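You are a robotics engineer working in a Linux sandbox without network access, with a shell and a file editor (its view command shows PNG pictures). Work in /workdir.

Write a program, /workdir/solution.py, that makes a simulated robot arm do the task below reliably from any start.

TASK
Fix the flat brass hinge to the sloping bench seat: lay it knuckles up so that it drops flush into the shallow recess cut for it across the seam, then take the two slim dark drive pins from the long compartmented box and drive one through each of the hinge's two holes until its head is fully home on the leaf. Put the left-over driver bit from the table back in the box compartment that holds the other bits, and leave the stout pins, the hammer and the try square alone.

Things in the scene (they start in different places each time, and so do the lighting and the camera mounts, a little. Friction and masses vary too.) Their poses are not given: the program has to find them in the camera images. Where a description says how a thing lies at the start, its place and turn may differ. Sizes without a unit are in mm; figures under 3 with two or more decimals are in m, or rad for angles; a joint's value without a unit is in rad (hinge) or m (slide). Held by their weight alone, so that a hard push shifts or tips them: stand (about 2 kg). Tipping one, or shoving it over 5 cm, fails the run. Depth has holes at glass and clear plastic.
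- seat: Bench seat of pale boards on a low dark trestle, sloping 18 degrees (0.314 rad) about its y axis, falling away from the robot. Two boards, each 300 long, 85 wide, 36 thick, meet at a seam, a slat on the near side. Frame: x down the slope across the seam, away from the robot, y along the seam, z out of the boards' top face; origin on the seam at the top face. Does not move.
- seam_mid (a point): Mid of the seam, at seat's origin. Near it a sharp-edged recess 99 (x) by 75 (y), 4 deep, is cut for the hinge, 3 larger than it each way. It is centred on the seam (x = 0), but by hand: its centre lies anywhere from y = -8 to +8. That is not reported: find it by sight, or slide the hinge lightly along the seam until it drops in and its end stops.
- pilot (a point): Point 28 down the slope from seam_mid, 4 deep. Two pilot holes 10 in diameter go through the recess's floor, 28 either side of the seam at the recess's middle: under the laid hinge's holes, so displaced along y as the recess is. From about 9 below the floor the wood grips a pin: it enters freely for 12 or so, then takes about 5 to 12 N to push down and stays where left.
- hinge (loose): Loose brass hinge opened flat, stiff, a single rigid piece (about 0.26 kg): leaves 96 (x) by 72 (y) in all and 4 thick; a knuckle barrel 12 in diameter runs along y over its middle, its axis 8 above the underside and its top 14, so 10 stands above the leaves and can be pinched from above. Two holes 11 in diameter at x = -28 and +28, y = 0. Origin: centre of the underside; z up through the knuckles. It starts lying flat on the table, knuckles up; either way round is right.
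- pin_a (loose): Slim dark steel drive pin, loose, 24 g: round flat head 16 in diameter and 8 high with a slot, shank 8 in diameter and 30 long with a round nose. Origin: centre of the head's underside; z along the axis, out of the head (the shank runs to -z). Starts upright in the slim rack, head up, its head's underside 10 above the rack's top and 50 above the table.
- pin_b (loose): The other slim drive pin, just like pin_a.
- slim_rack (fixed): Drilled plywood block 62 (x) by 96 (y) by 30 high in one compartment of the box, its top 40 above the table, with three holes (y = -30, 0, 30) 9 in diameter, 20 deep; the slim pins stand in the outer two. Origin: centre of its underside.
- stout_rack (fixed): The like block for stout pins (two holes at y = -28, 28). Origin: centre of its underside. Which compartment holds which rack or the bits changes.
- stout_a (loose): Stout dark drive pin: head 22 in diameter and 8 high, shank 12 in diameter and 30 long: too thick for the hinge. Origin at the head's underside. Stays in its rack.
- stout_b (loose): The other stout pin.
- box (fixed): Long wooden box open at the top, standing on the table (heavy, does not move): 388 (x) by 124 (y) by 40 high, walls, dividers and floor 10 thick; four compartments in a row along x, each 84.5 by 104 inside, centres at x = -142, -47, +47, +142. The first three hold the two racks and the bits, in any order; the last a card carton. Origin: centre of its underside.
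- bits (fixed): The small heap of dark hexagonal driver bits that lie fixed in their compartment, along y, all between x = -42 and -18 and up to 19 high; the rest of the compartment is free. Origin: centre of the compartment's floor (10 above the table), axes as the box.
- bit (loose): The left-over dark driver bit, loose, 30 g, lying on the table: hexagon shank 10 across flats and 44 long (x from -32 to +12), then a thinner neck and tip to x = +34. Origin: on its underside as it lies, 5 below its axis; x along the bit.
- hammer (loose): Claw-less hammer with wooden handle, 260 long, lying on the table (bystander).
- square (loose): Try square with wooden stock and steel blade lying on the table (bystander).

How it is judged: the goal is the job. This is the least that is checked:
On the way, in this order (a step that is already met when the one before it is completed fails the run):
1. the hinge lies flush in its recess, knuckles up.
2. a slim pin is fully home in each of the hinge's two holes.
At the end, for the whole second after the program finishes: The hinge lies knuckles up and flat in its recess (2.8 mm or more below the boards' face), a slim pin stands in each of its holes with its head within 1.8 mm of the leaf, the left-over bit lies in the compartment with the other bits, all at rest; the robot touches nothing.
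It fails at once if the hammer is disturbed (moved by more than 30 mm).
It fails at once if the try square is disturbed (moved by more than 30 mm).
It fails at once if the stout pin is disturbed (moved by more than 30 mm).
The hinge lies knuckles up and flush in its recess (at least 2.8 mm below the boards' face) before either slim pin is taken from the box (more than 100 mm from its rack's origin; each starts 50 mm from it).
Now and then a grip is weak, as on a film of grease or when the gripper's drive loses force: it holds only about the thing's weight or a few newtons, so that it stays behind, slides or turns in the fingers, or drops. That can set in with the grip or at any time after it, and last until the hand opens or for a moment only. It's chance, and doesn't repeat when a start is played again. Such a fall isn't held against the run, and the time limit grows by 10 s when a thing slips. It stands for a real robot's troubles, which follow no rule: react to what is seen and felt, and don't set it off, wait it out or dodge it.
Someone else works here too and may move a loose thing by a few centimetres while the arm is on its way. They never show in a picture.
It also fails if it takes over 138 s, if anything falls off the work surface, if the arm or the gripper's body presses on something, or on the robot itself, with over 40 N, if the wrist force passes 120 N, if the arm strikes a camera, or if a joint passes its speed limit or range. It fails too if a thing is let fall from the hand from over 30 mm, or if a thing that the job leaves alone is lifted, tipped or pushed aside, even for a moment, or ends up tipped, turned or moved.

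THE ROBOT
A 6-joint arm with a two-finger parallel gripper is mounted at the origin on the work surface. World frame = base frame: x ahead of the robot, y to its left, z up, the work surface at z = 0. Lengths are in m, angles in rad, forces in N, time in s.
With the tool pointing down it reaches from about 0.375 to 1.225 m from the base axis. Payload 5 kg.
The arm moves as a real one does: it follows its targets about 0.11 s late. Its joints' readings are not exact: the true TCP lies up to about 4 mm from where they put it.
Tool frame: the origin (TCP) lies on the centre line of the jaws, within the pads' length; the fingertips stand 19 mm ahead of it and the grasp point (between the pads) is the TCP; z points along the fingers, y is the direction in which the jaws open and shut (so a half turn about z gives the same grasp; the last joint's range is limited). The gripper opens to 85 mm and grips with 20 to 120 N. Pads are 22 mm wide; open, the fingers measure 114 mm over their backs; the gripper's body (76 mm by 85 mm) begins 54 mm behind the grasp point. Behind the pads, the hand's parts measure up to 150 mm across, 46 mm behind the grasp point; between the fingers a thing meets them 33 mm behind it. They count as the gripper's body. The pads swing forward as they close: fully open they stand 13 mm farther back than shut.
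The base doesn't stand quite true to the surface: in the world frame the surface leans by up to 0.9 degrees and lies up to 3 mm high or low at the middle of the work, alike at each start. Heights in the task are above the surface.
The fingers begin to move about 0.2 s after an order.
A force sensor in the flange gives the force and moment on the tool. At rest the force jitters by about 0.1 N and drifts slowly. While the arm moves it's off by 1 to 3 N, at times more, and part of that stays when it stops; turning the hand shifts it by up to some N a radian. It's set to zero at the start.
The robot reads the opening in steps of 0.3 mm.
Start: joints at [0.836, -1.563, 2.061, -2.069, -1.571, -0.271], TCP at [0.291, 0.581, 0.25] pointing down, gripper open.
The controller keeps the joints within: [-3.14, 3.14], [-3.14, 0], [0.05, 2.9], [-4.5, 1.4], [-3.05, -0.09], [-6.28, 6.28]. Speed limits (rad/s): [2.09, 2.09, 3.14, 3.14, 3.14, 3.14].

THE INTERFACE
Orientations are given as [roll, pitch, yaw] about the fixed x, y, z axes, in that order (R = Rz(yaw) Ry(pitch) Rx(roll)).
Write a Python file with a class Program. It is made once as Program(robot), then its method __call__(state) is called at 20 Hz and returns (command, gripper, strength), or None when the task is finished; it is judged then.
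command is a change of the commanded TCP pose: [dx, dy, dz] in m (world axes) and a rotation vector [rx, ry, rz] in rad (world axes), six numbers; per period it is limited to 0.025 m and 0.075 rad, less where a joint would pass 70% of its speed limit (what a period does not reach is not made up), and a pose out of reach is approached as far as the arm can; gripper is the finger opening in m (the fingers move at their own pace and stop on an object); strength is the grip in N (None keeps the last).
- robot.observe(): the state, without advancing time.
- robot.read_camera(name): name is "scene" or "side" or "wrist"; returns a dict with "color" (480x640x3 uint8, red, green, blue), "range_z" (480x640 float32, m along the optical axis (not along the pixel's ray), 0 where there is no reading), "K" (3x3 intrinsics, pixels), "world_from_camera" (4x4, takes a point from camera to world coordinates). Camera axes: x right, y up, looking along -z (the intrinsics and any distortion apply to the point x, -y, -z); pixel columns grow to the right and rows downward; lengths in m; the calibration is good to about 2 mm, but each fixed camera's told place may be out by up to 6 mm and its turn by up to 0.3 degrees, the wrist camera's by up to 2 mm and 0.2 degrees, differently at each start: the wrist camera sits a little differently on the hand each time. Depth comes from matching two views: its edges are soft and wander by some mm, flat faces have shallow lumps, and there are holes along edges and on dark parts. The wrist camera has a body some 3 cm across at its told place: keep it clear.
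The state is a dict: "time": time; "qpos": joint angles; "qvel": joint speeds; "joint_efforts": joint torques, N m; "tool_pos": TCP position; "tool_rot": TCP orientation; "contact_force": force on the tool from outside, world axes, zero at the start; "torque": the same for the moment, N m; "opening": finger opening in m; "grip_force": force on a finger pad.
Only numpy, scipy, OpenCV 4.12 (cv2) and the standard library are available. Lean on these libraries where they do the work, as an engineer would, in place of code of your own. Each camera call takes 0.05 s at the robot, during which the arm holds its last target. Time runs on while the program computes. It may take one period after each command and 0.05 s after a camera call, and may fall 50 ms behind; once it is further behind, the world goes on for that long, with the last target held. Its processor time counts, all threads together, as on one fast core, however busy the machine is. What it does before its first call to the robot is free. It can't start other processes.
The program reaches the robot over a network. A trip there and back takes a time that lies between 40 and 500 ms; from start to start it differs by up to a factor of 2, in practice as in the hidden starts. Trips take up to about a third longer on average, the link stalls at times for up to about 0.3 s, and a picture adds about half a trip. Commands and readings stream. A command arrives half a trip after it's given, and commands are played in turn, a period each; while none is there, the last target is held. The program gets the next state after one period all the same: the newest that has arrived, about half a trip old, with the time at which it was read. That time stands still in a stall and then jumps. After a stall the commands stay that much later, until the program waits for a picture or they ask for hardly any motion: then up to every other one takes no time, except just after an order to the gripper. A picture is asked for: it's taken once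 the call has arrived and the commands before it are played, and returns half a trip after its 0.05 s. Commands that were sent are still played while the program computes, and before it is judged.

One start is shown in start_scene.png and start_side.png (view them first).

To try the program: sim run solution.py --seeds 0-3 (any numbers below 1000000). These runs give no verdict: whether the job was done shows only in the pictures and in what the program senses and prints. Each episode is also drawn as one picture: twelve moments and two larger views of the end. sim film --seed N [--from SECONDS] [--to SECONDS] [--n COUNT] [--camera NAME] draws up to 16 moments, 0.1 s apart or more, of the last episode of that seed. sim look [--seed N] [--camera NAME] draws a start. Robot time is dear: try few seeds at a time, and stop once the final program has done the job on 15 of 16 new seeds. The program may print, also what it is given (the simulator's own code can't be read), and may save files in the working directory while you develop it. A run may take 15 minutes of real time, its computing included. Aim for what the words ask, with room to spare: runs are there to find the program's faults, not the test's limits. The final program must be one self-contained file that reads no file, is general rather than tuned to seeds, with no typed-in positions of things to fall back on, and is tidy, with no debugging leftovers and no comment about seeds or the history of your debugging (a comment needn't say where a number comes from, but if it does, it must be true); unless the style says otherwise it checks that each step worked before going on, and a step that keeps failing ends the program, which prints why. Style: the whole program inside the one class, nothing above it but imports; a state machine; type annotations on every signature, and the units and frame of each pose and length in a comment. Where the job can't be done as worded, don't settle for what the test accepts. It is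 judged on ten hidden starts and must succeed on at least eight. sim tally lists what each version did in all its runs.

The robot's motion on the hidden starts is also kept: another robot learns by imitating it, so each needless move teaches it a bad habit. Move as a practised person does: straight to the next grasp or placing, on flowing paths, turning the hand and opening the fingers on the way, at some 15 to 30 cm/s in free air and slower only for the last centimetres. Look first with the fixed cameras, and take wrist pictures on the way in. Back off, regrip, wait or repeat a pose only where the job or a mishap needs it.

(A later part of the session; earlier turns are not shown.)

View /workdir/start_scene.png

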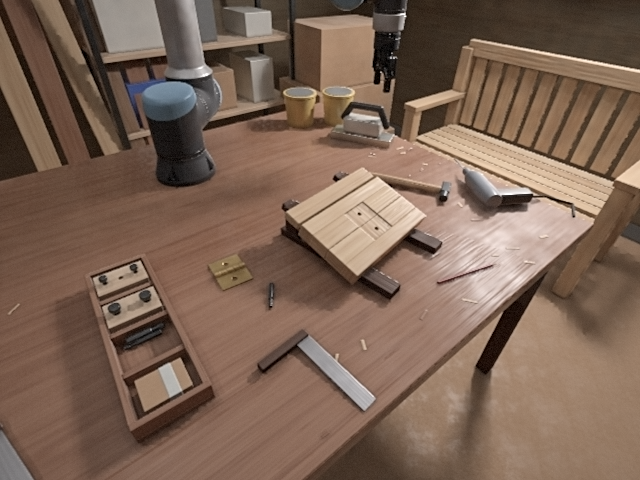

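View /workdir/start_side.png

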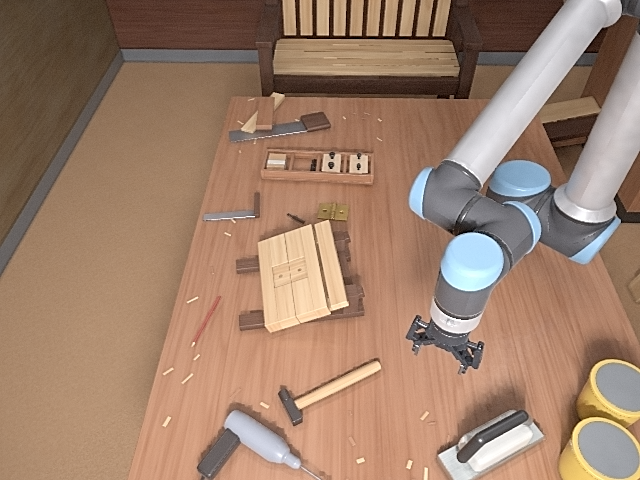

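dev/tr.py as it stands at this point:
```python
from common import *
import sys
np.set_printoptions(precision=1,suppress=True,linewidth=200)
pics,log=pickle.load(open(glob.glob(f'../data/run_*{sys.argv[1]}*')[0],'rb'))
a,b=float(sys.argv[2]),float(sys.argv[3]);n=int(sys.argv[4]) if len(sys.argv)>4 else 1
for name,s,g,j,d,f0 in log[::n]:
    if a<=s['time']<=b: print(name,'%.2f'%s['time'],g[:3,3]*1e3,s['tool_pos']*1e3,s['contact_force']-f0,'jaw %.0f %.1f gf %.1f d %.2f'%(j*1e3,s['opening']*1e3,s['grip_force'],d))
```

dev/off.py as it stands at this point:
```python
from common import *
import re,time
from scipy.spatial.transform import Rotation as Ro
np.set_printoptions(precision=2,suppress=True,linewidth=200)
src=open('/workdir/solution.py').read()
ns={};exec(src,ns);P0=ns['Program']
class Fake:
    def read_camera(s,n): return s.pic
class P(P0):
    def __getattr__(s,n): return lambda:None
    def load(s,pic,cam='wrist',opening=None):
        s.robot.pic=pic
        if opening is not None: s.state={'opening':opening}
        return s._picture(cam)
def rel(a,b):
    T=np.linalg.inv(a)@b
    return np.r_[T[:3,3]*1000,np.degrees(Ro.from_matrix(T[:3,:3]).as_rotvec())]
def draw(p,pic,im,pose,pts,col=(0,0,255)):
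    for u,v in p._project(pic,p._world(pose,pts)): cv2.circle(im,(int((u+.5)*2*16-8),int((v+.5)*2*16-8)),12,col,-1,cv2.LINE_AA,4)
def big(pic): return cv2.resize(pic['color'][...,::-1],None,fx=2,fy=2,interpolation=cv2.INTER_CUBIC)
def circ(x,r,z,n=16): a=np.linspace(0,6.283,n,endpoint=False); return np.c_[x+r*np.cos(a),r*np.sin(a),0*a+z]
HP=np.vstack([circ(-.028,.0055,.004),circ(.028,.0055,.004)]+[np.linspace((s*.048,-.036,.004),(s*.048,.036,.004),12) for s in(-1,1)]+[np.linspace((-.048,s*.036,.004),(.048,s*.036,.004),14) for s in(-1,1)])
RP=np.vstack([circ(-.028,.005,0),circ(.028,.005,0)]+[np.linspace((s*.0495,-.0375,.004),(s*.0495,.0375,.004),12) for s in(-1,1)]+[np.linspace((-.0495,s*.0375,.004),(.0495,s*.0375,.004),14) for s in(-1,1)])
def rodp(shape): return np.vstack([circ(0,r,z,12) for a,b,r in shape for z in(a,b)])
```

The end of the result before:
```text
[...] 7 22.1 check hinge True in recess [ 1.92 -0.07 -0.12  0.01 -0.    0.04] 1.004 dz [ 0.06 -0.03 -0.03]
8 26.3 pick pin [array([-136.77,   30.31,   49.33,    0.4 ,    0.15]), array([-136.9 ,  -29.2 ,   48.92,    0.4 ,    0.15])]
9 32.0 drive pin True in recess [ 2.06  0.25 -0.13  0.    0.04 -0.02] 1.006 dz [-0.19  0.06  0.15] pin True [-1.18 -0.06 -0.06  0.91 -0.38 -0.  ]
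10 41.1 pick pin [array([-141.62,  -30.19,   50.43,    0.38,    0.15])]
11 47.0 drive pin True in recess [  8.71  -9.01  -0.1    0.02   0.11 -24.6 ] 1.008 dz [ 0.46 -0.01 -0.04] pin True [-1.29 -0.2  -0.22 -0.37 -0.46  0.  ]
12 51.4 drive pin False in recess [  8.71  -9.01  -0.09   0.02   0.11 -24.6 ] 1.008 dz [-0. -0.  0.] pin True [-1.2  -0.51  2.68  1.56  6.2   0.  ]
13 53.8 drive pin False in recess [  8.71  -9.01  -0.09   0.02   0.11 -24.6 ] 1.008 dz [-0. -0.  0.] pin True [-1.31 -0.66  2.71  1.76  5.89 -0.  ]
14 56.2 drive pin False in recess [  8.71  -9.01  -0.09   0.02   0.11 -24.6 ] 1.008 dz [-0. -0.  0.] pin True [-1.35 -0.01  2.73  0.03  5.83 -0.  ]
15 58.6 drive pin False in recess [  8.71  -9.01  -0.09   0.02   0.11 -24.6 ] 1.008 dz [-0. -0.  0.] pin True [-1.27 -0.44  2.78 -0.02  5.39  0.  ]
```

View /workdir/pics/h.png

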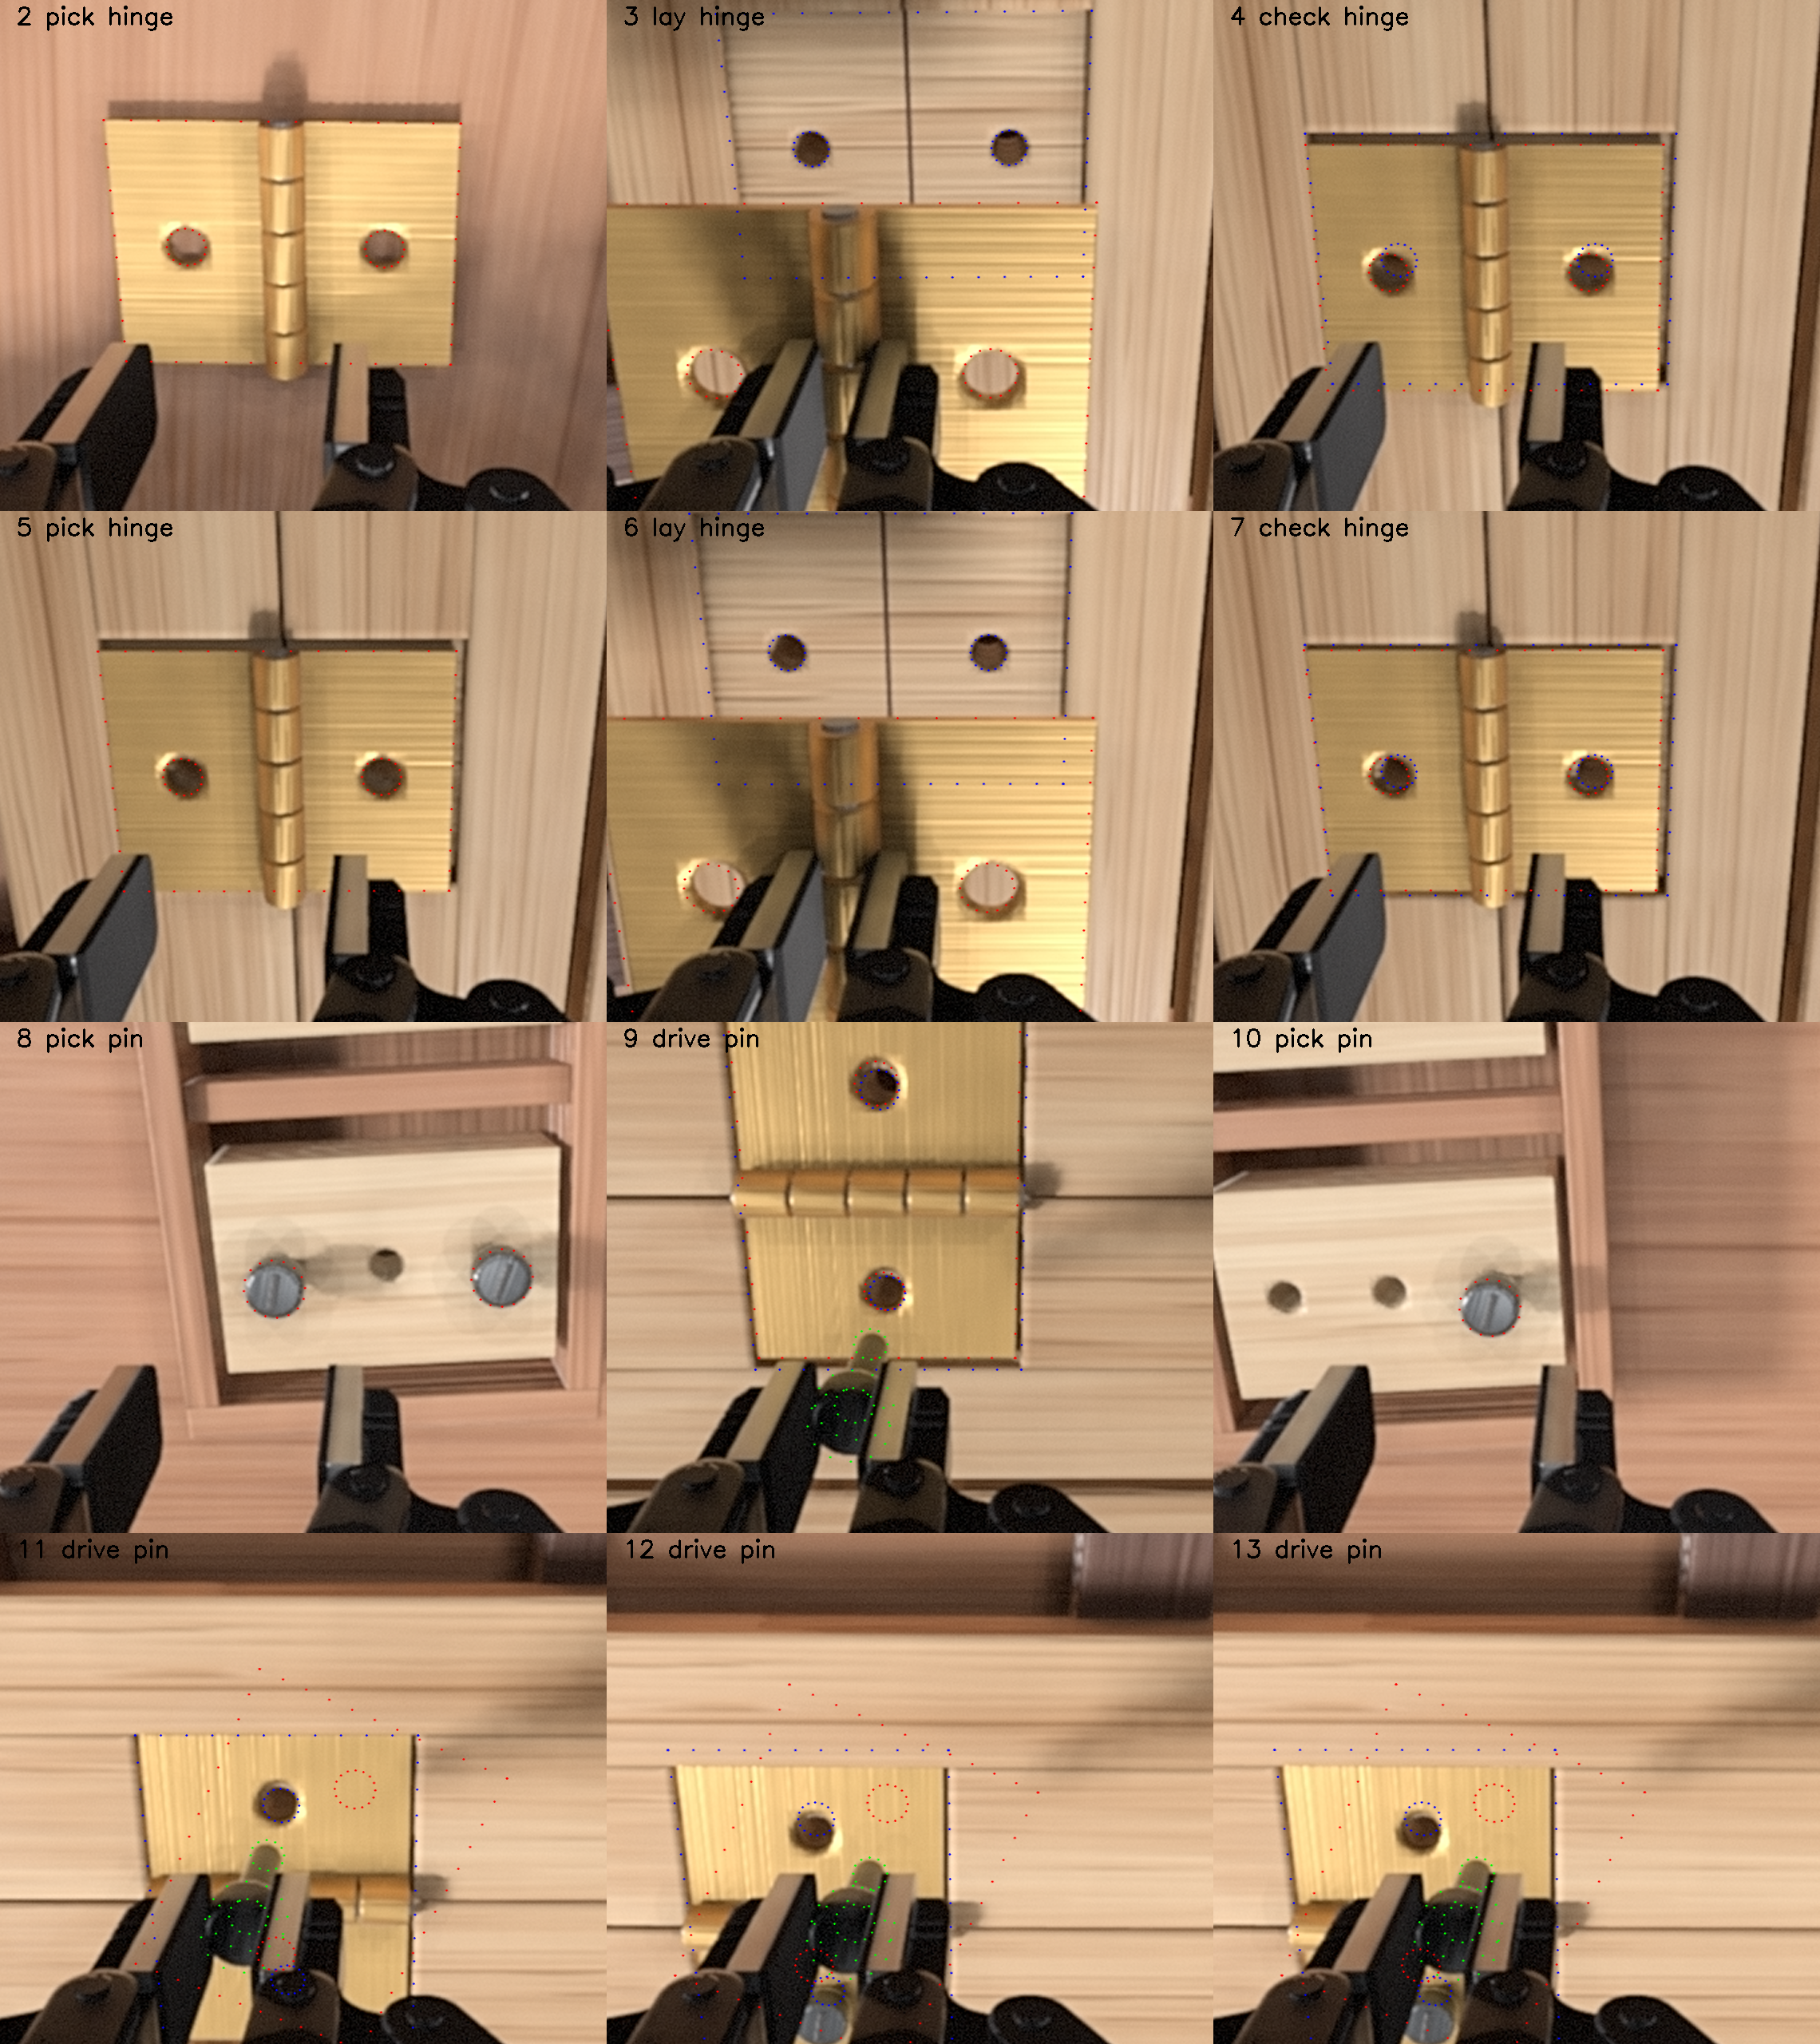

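```bash
cd /workdir/dev; python3 tr.py 8935 26 41 3 | cut -c1-150; cat > t7.py <<'E'
from off import *
ims=[]
for f in sorted(glob.glob('../data/run_*')):
  pics,log=pickle.load(open(f,'rb'))
  for name,cam,raw,snap in pics[:12]:
    if name!='drive pin': continue
    p=P(Fake());p.__dict__.update(snap);pic=p.load(raw);pin=pic['tool']@p.held
    im=cv2.resize(np.uint8(255*(pic['color'][...,::-1]/255)**.5),None,fx=6,fy=6,interpolation=cv2.INTER_CUBIC)
    for u,v in p._project(pic,p._world(pin,np.vstack([circ(0,.008,.008),circ(0,.008,0),circ(0,.004,-.026),[[0,0,-.03]]]))): cv2.circle(im,(int(u*6+2.5),int(v*6+2.5)),2,(0,0,255),-1)
    L=p._local(pin,pic['points']);r=np.hypot(L[...,0],L[...,1]);d=np.where(L[...,2]>0,np.maximum(r-.008,L[...,2]-.008),r-.004)
    c=cv2.applyColorMap(np.clip((np.nan_to_num(d,nan=1)+.003)/.006*255,0,255).astype('u1'),cv2.COLORMAP_TURBO)
    ims.append(np.vstack([im[280*6:395*6,205*6:285*6],cv2.resize(c[280:395,205:285],None,fx=6,fy=6,interpolation=0)]))
cv2.imwrite('../pics/h.png',np.hstack(ims))
E
python3 t7.py
```

View /workdir/pics/h.png

```text
pick pin 26.08 [ 426.2 -310.7  132.3] [ 444.8 -249.1  141.3] [-2.4  3.9  2.3] jaw 34 34.0 gf 0.0 d 0.60
pick pin 26.19 [ 426.  -311.4  132.2] [ 437.9 -272.   138. ] [-3.3  1.8  2. ] jaw 34 34.0 gf 0.0 d 0.60
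pick pin 26.99 [ 426.2 -311.4  131.3] [ 426.  -311.4  132.2] [0. 0. 0.] jaw 34 34.0 gf 0.0 d 0.60
pick pin 27.12 [ 429.4 -311.5  118.8] [ 426.  -311.4  132.2] [ 0.3 -0.1 -0.3] jaw 34 34.0 gf 0.0 d 0.60
pick pin 27.23 [ 431.3 -311.6  100.6] [ 426.  -311.4  132.2] [0.3 0.  0.1] jaw 34 34.0 gf 0.0 d 0.60
pick pin 27.46 [ 431.2 -311.6   88.8] [ 426.1 -311.4  132. ] [-0.1  0.2  0.2] jaw 34 34.0 gf 0.0 d 0.60
pick pin 27.58 [ 431.2 -311.7   81.2] [ 426.9 -311.5  129.3] [-0.4 -0.5  0.9] jaw 34 34.0 gf 0.0 d 0.60
pick pin 27.69 [ 431.1 -311.7   76.4] [ 428.8 -311.7  122.2] [-0.4 -1.3  2.1] jaw 34 34.0 gf 0.0 d 0.60
pick pin 27.82 [ 431.1 -311.7   74.5] [ 430.8 -311.6  107.7] [ 0.4 -0.9  0.9] jaw 0 34.0 gf 0.0 d 0.60
pick pin 27.93 [ 431.1 -311.7   74.5] [ 431.2 -311.6   96.2] [ 0.9 -0.2 -0.9] jaw 0 34.0 gf 0.0 d 0.60
pick pin 28.20 [ 431.1 -311.7   74.5] [ 431.1 -311.6   80.6] [-0.9 -0.6  0.6] jaw 0 34.0 gf 0.0 d 0.60
pick pin 28.36 [ 431.1 -311.7   74.5] [ 431.1 -311.6   76.7] [ 0.1 -0.8 -0.1] jaw 0 34.0 gf 0.0 d 0.60
pick pin 28.51 [ 431.1 -311.7   74.5] [ 431.1 -311.7   75.1] [ 0.6 -0.2  0.3] jaw 0 34.0 gf 0.0 d 0.60
pick pin 28.64 [ 431.1 -311.7   74.5] [ 431.1 -311.7   74.5] [ 0.1 -0.3  0.2] jaw 0 34.0 gf 0.0 d 0.60
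pick pin 28.77 [ 431.1 -311.7   74.5] [ 431.1 -311.7   74.5] [-0.  -0.8  0.6] jaw 0 15.8 gf 0.9 d 0.60
drive pin 28.95 [ 431.1 -311.7   75.7] [ 431.2 -311.8   74.5] [-0.1 -0.2  0.8] jaw 0 13.3 gf 34.1 d 0.60
drive pin 29.11 [ 431.2 -311.7   83.1] [ 431.2 -311.7   74.5] [ 0.3 -0.1  1.5] jaw 0 13.3 gf 34.1 d 0.60
drive pin 29.15 [ 431.3 -311.6   98.1] [ 431.2 -311.8   74.5] [ 0.  -0.1  1.4] jaw 0 13.3 gf 34.1 d 0.60
drive pin 29.40 [ 432.5 -306.2  124.4] [ 431.2 -311.8   74.5] [ 0.1 -0.2  1.2] jaw 0 13.3 gf 34.1 d 0.60
drive pin 29.54 [ 438.1 -280.6  151.7] [ 431.1 -311.6   75.9] [-0.4 -0.3 -1. ] jaw 0 13.3 gf 34.1 d 0.60
drive pin 29.69 [ 446.3 -242.7  165.9] [ 431.1 -311.5   83.2] [-0.3 -0.2 -2.1] jaw 0 13.3 gf 34.1 d 0.60
drive pin 29.85 [ 454.9 -202.7  171.4] [ 431.2 -311.2   99.5] [-0.3 -0.4 -1.7] jaw 0 13.3 gf 34.1 d 0.60
drive pin 30.00 [ 463.4 -162.6  172.7] [ 433.1 -304.1  125.4] [-0.6 -3.   0.5] jaw 0 13.3 gf 34.1 d 0.60
drive pin 30.17 [ 472.  -122.6  173.5] [ 439.8 -274.9  153.4] [ 1.1 -1.7 -0.7] jaw 0 13.3 gf 34.1 d 0.60
drive pin 30.29 [480.5 -82.7 174.4] [ 446.6 -243.7  165. ] [ 1.6 -1.6 -0.5] jaw 0 13.3 gf 34.1 d 0.60
drive pin 30.42 [489.1 -42.8 175.3] [ 453.6 -210.6  170.3] [-1.  -0.4 -2.5] jaw 0 13.3 gf 34.1 d 0.65
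drive pin 30.62 [497.6  -2.9 176.1] [ 465.  -157.1  172.8] [ 1.5 -0.3 -2.4] jaw 0 13.3 gf 34.1 d 0.60
drive pin 30.68 [506.2  37.2 177. ] [ 468.8 -139.3  173.2] [ 1.1  0.5 -0.4] jaw 0 13.3 gf 34.1 d 0.65
drive pin 30.88 [514.8  77.4 177.9] [480.1 -86.1 174.3] [-0.9 -0.8 -0.5] jaw 0 13.3 gf 34.1 d 0.60
drive pin 31.07 [523.2 117.9 178. ] [490.6 -37.4 175.4] [-0.4  0.1 -1.1] jaw 0 13.3 gf 34.1 d 0.60
drive pin 31.21 [530.8 157.7 176. ] [498.7   0.3 176.2] [ 0.3 -0.7 -1.1] jaw 0 13.3 gf 34.1 d 0.60
drive pin 31.35 [535.  185.7 171.4] [506.8  38.1 177.1] [ 1.7 -0.3  0.6] jaw 0 13.3 gf 34.1 d 0.60
drive pin 31.49 [535.9 199.2 165.6] [514.9  76.1 177.9] [-1.  -1.5  0.7] jaw 0 13.3 gf 34.1 d 0.60
drive pin 31.65 [535.  203.4 160.1] [523.7 118.8 177.9] [ 0.5 -0.5  0.9] jaw 0 13.3 gf 34.1 d 0.60
drive pin 31.82 [534.3 203.7 157.8] [531.6 161.2 175.4] [-0.5 -1.1  0.2] jaw 0 13.3 gf 34.1 d 0.60
drive pin 31.95 [534.3 203.7 157.8] [535.  184.8 171.2] [ 0.5 -1.4  0.7] jaw 0 13.3 gf 34.1 d 0.60
drive pin 32.68 [533.3 203.8 154.6] [534.3 203.7 157.8] [ 0.1 -0.2 -0.2] jaw 0 13.3 gf 34.1 d 0.60
drive pin 32.90 [530.1 203.8 144.5] [534.3 203.7 157.8] [-0.2 -0.1  0. ] jaw 0 13.3 gf 34.1 d 0.60
drive pin 33.06 [527.9 203.7 137.9] [534.3 203.7 157.8] [-0.2 -0.1 -0.3] jaw 0 13.3 gf 34.1 d 0.60
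drive pin 33.19 [526.5 203.7 133.7] [534.2 203.7 157.5] [ 0.  -0.4  0.3] jaw 0 13.3 gf 34.1 d 0.60
drive pin 33.38 [525.5 203.7 130.8] [531.6 203.8 148.9] [-0.3  1.   0. ] jaw 0 13.3 gf 34.1 d 0.60
drive pin 33.53 [524.6 203.6 128. ] [529.9 203.8 143.8] [0.8 0.3 0.2] jaw 0 13.3 gf 34.1 d 0.60
drive pin 33.63 [523.6 203.6 125.2] [528.7 203.8 140. ] [0.9 0.3 0.6] jaw 0 13.3 gf 34.1 d 0.60
drive pin 33.73 [522.7 203.6 122.4] [527.5 203.7 136.8] [ 0.6  0.6 -0.3] jaw 0 13.3 gf 34.1 d 0.60
drive pin 33.96 [521.8 203.5 119.6] [525.7 203.7 131.3] [ 0.3 -0.6  0.1] jaw 0 13.3 gf 34.1 d 0.60
drive pin 34.12 [520.8 203.5 116.8] [524.7 203.6 128.2] [ 0.5 -0.2  0.5] jaw 0 13.3 gf 34.1 d 0.60
drive pin 34.27 [519.9 203.4 114. ] [523.8 203.6 125.4] [ 0.9 -0.   0.4] jaw 0 13.3 gf 34.1 d 0.60
drive pin 34.40 [518.9 203.4 111.2] [523.  203.6 123.1] [0.6 0.1 0.8] jaw 0 13.3 gf 34.1 d 0.60
drive pin 34.54 [518.  203.4 108.4] [522.1 203.5 120.4] [0.9 0.1 0.1] jaw 0 13.3 gf 34.1 d 0.60
drive pin 34.67 [517.  203.3 105.6] [521.3 203.5 118. ] [ 0.9 -0.1 -0.5] jaw 0 13.3 gf 34.1 d 0.60
drive pin 34.87 [516.1 203.3 102.8] [520.3 203.4 114.5] [ 1.8 -0.8  2. ] jaw 0 13.3 gf 34.3 d 0.60
drive pin 35.03 [515.9 203.3 102.1] [519.3 203.4 111.4] [ 1.4 -0.3  2.2] jaw 0 13.3 gf 34.4 d 0.60
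drive pin 35.12 [515.9 203.3 102.1] [518.7 203.4 109.7] [ 1.6 -1.1  2. ] jaw 0 13.3 gf 34.4 d 0.60
drive pin 35.27 [515.9 203.3 102.1] [517.8 203.3 106.9] [ 2.8 -0.8  2.4] jaw 0 13.3 gf 34.4 d 0.60
drive pin 35.48 [515.9 203.3 102.1] [516.6 203.3 103.3] [ 2.1 -0.7  2.3] jaw 0 13.3 gf 34.4 d 0.60
drive pin 35.62 [515.9 203.3 102.1] [516.5 203.3 102.6] [ 2.7 -1.   7.2] jaw 0 13.3 gf 34.9 d 0.60
drive pin 35.77 [515.7 203.3 101.6] [516.5 203.3 102.6] [ 2.7 -0.9  7.7] jaw 0 13.3 gf 34.9 d 0.60
drive pin 35.92 [515.6 203.3 101.4] [516.5 203.3 102.6] [ 2.2 -1.2  7.3] jaw 0 13.3 gf 34.9 d 0.60
drive pin 36.03 [515.6 203.3 101.4] [516.5 203.3 102.6] [ 2.7 -1.   7.4] jaw 0 13.3 gf 34.9 d 0.60
drive pin 36.23 [515.6 203.3 101.4] [516.6 203.3 102.4] [ 2.7 -1.1 12.3] jaw 0 13.3 gf 35.3 d 0.60
drive pin 36.38 [515.6 203.3 101.4] [516.7 203.3 102.3] [ 2.4 -0.9 15.2] jaw 0 13.3 gf 35.6 d 0.60
drive pin 36.46 [515.6 203.3 101.4] [516.7 203.3 102.3] [ 2.4 -1.2 15.4] jaw 0 13.3 gf 35.6 d 0.60
drive pin 36.58 [515.5 203.3 101.1] [516.7 203.3 102.3] [ 1.9 -1.  15.6] jaw 0 13.3 gf 35.6 d 0.60
drive pin 36.83 [515.5 203.3 101. ] [516.7 203.3 102.3] [ 2.1 -1.4 15.6] jaw 0 13.3 gf 35.6 d 0.60
drive pin 36.97 [515.5 203.3 101. ] [516.7 203.3 102.3] [ 2.2 -1.3 15.8] jaw 0 13.3 gf 35.6 d 0.60
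drive pin 37.09 [515.5 203.3 101. ] [516.7 203.3 102.2] [ 2.6 -1.2 16.5] jaw 0 13.3 gf 35.7 d 0.60
drive pin 37.24 [515.5 203.3 101. ] [516.8 203.3 102.1] [ 2.4 -1.2 18.9] jaw 0 13.3 gf 36.0 d 0.60
drive pin 37.36 [515.5 203.3 101. ] [516.8 203.3 102.1] [ 2.1 -1.2 19.4] jaw 0 13.3 gf 36.0 d 0.60
drive pin 37.54 [515.5 203.3 101. ] [516.8 203.3 102.1] [ 2.  -1.2 19.9] jaw 28 13.3 gf 36.0 d 0.60
drive pin 37.72 [515.5 203.3 101. ] [516.8 203.3 102.1] [ 1.7 -1.4 19.7] jaw 28 13.3 gf 36.0 d 0.60
drive pin 37.83 [515.5 203.3 101. ] [516.8 203.3 102.1] [ 2.1 -0.7 19.8] jaw 28 13.3 gf 36.0 d 0.60
pick pin 37.97 [517.1 203.3 105.8] [516.8 203.3 102.1] [ 1.8 -1.4 19.8] jaw 34 13.3 gf 36.0 d 0.60
pick pin 38.15 [521.  203.5 117.4] [516.8 203.3 102.1] [ 2.6 -0.6  6. ] jaw 34 15.8 gf 1.8 d 0.60
pick pin 38.27 [525.5 194.8 134.7] [515.6 203.3 101.1] [0.9 0.9 1. ] jaw 34 28.0 gf 0.6 d 0.60
pick pin 38.47 [524.  163.5 145.2] [515.8 203.3 102.1] [-0.2  0.5  0. ] jaw 34 28.0 gf 0.0 d 0.60
pick pin 38.61 [518.7 122.7 148.7] [517.8 203.3 108.1] [ 0.1  0.1 -0.7] jaw 34 34.0 gf 0.0 d 0.55
pick pin 38.75 [512.1  82.1 148.6] [521.4 203.1 118.9] [-0.7  1.7 -2.3] jaw 34 34.0 gf 0.0 d 0.60
pick pin 38.83 [505.2  41.8 147.1] [523.7 200.2 126.9] [ 0.1  2.4 -0.6] jaw 34 34.0 gf 0.0 d 0.65
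pick pin 39.06 [498.3   1.6 145.7] [523.7 159.1 145.2] [ 0.1  0.7 -0.3] jaw 34 34.0 gf 0.0 d 0.60
pick pin 39.23 [491.4 -38.5 144.2] [517.4 112.4 148.8] [ 0.2  1.9 -1.6] jaw 34 34.0 gf 0.0 d 0.55
pick pin 39.32 [484.6 -78.5 142.7] [513.8  89.9 148.7] [-0.2  1.4 -2.3] jaw 34 34.0 gf 0.0 d 0.65
pick pin 39.51 [ 477.7 -118.5  141.3] [505.   38.3 147.1] [ 0.4 -0.5  1. ] jaw 34 34.0 gf 0.0 d 0.60
pick pin 39.67 [ 470.8 -158.5  139.8] [497.7  -4.  145.5] [-0.5  0.1 -2.1] jaw 34 34.0 gf 0.0 d 0.60
pick pin 39.83 [ 463.9 -198.7  138.3] [490.1 -48.5 143.8] [0.  2.4 0. ] jaw 34 34.0 gf 0.0 d 0.55
pick pin 39.98 [ 457.  -239.1  136.8] [483.2 -88.5 142.4] [-0.1  0.8 -0.8] jaw 34 34.0 gf 0.0 d 0.55
pick pin 40.12 [ 450.  -279.6  135.3] [ 477.1 -124.   141.1] [ 0.3 -1.4  0.2] jaw 34 34.0 gf 0.0 d 0.60
pick pin 40.25 [ 443.2 -319.3  133.9] [ 471.  -159.6  139.7] [-0.   0.8  0.1] jaw 34 34.0 gf 0.0 d 0.60
pick pin 40.42 [ 438.5 -347.   132.9] [ 464.7 -195.1  138.4] [0.2 1.1 0.7] jaw 34 34.0 gf 0.0 d 0.60
pick pin 40.53 [ 436.  -361.3  132.3] [ 459.8 -224.6  137.3] [ 1.8 -1.3 -0. ] jaw 34 34.0 gf 0.0 d 0.65
pick pin 40.73 [ 434.8 -368.1  132.1] [ 450.6 -278.4  135.4] [0.5 2.1 0.6] jaw 34 34.0 gf 0.0 d 0.60
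pick pin 40.83 [ 434.4 -370.5  132. ] [ 446.  -305.   134.5] [0.9 1.1 1.1] jaw 34 34.0 gf 0.0 d 0.65
```

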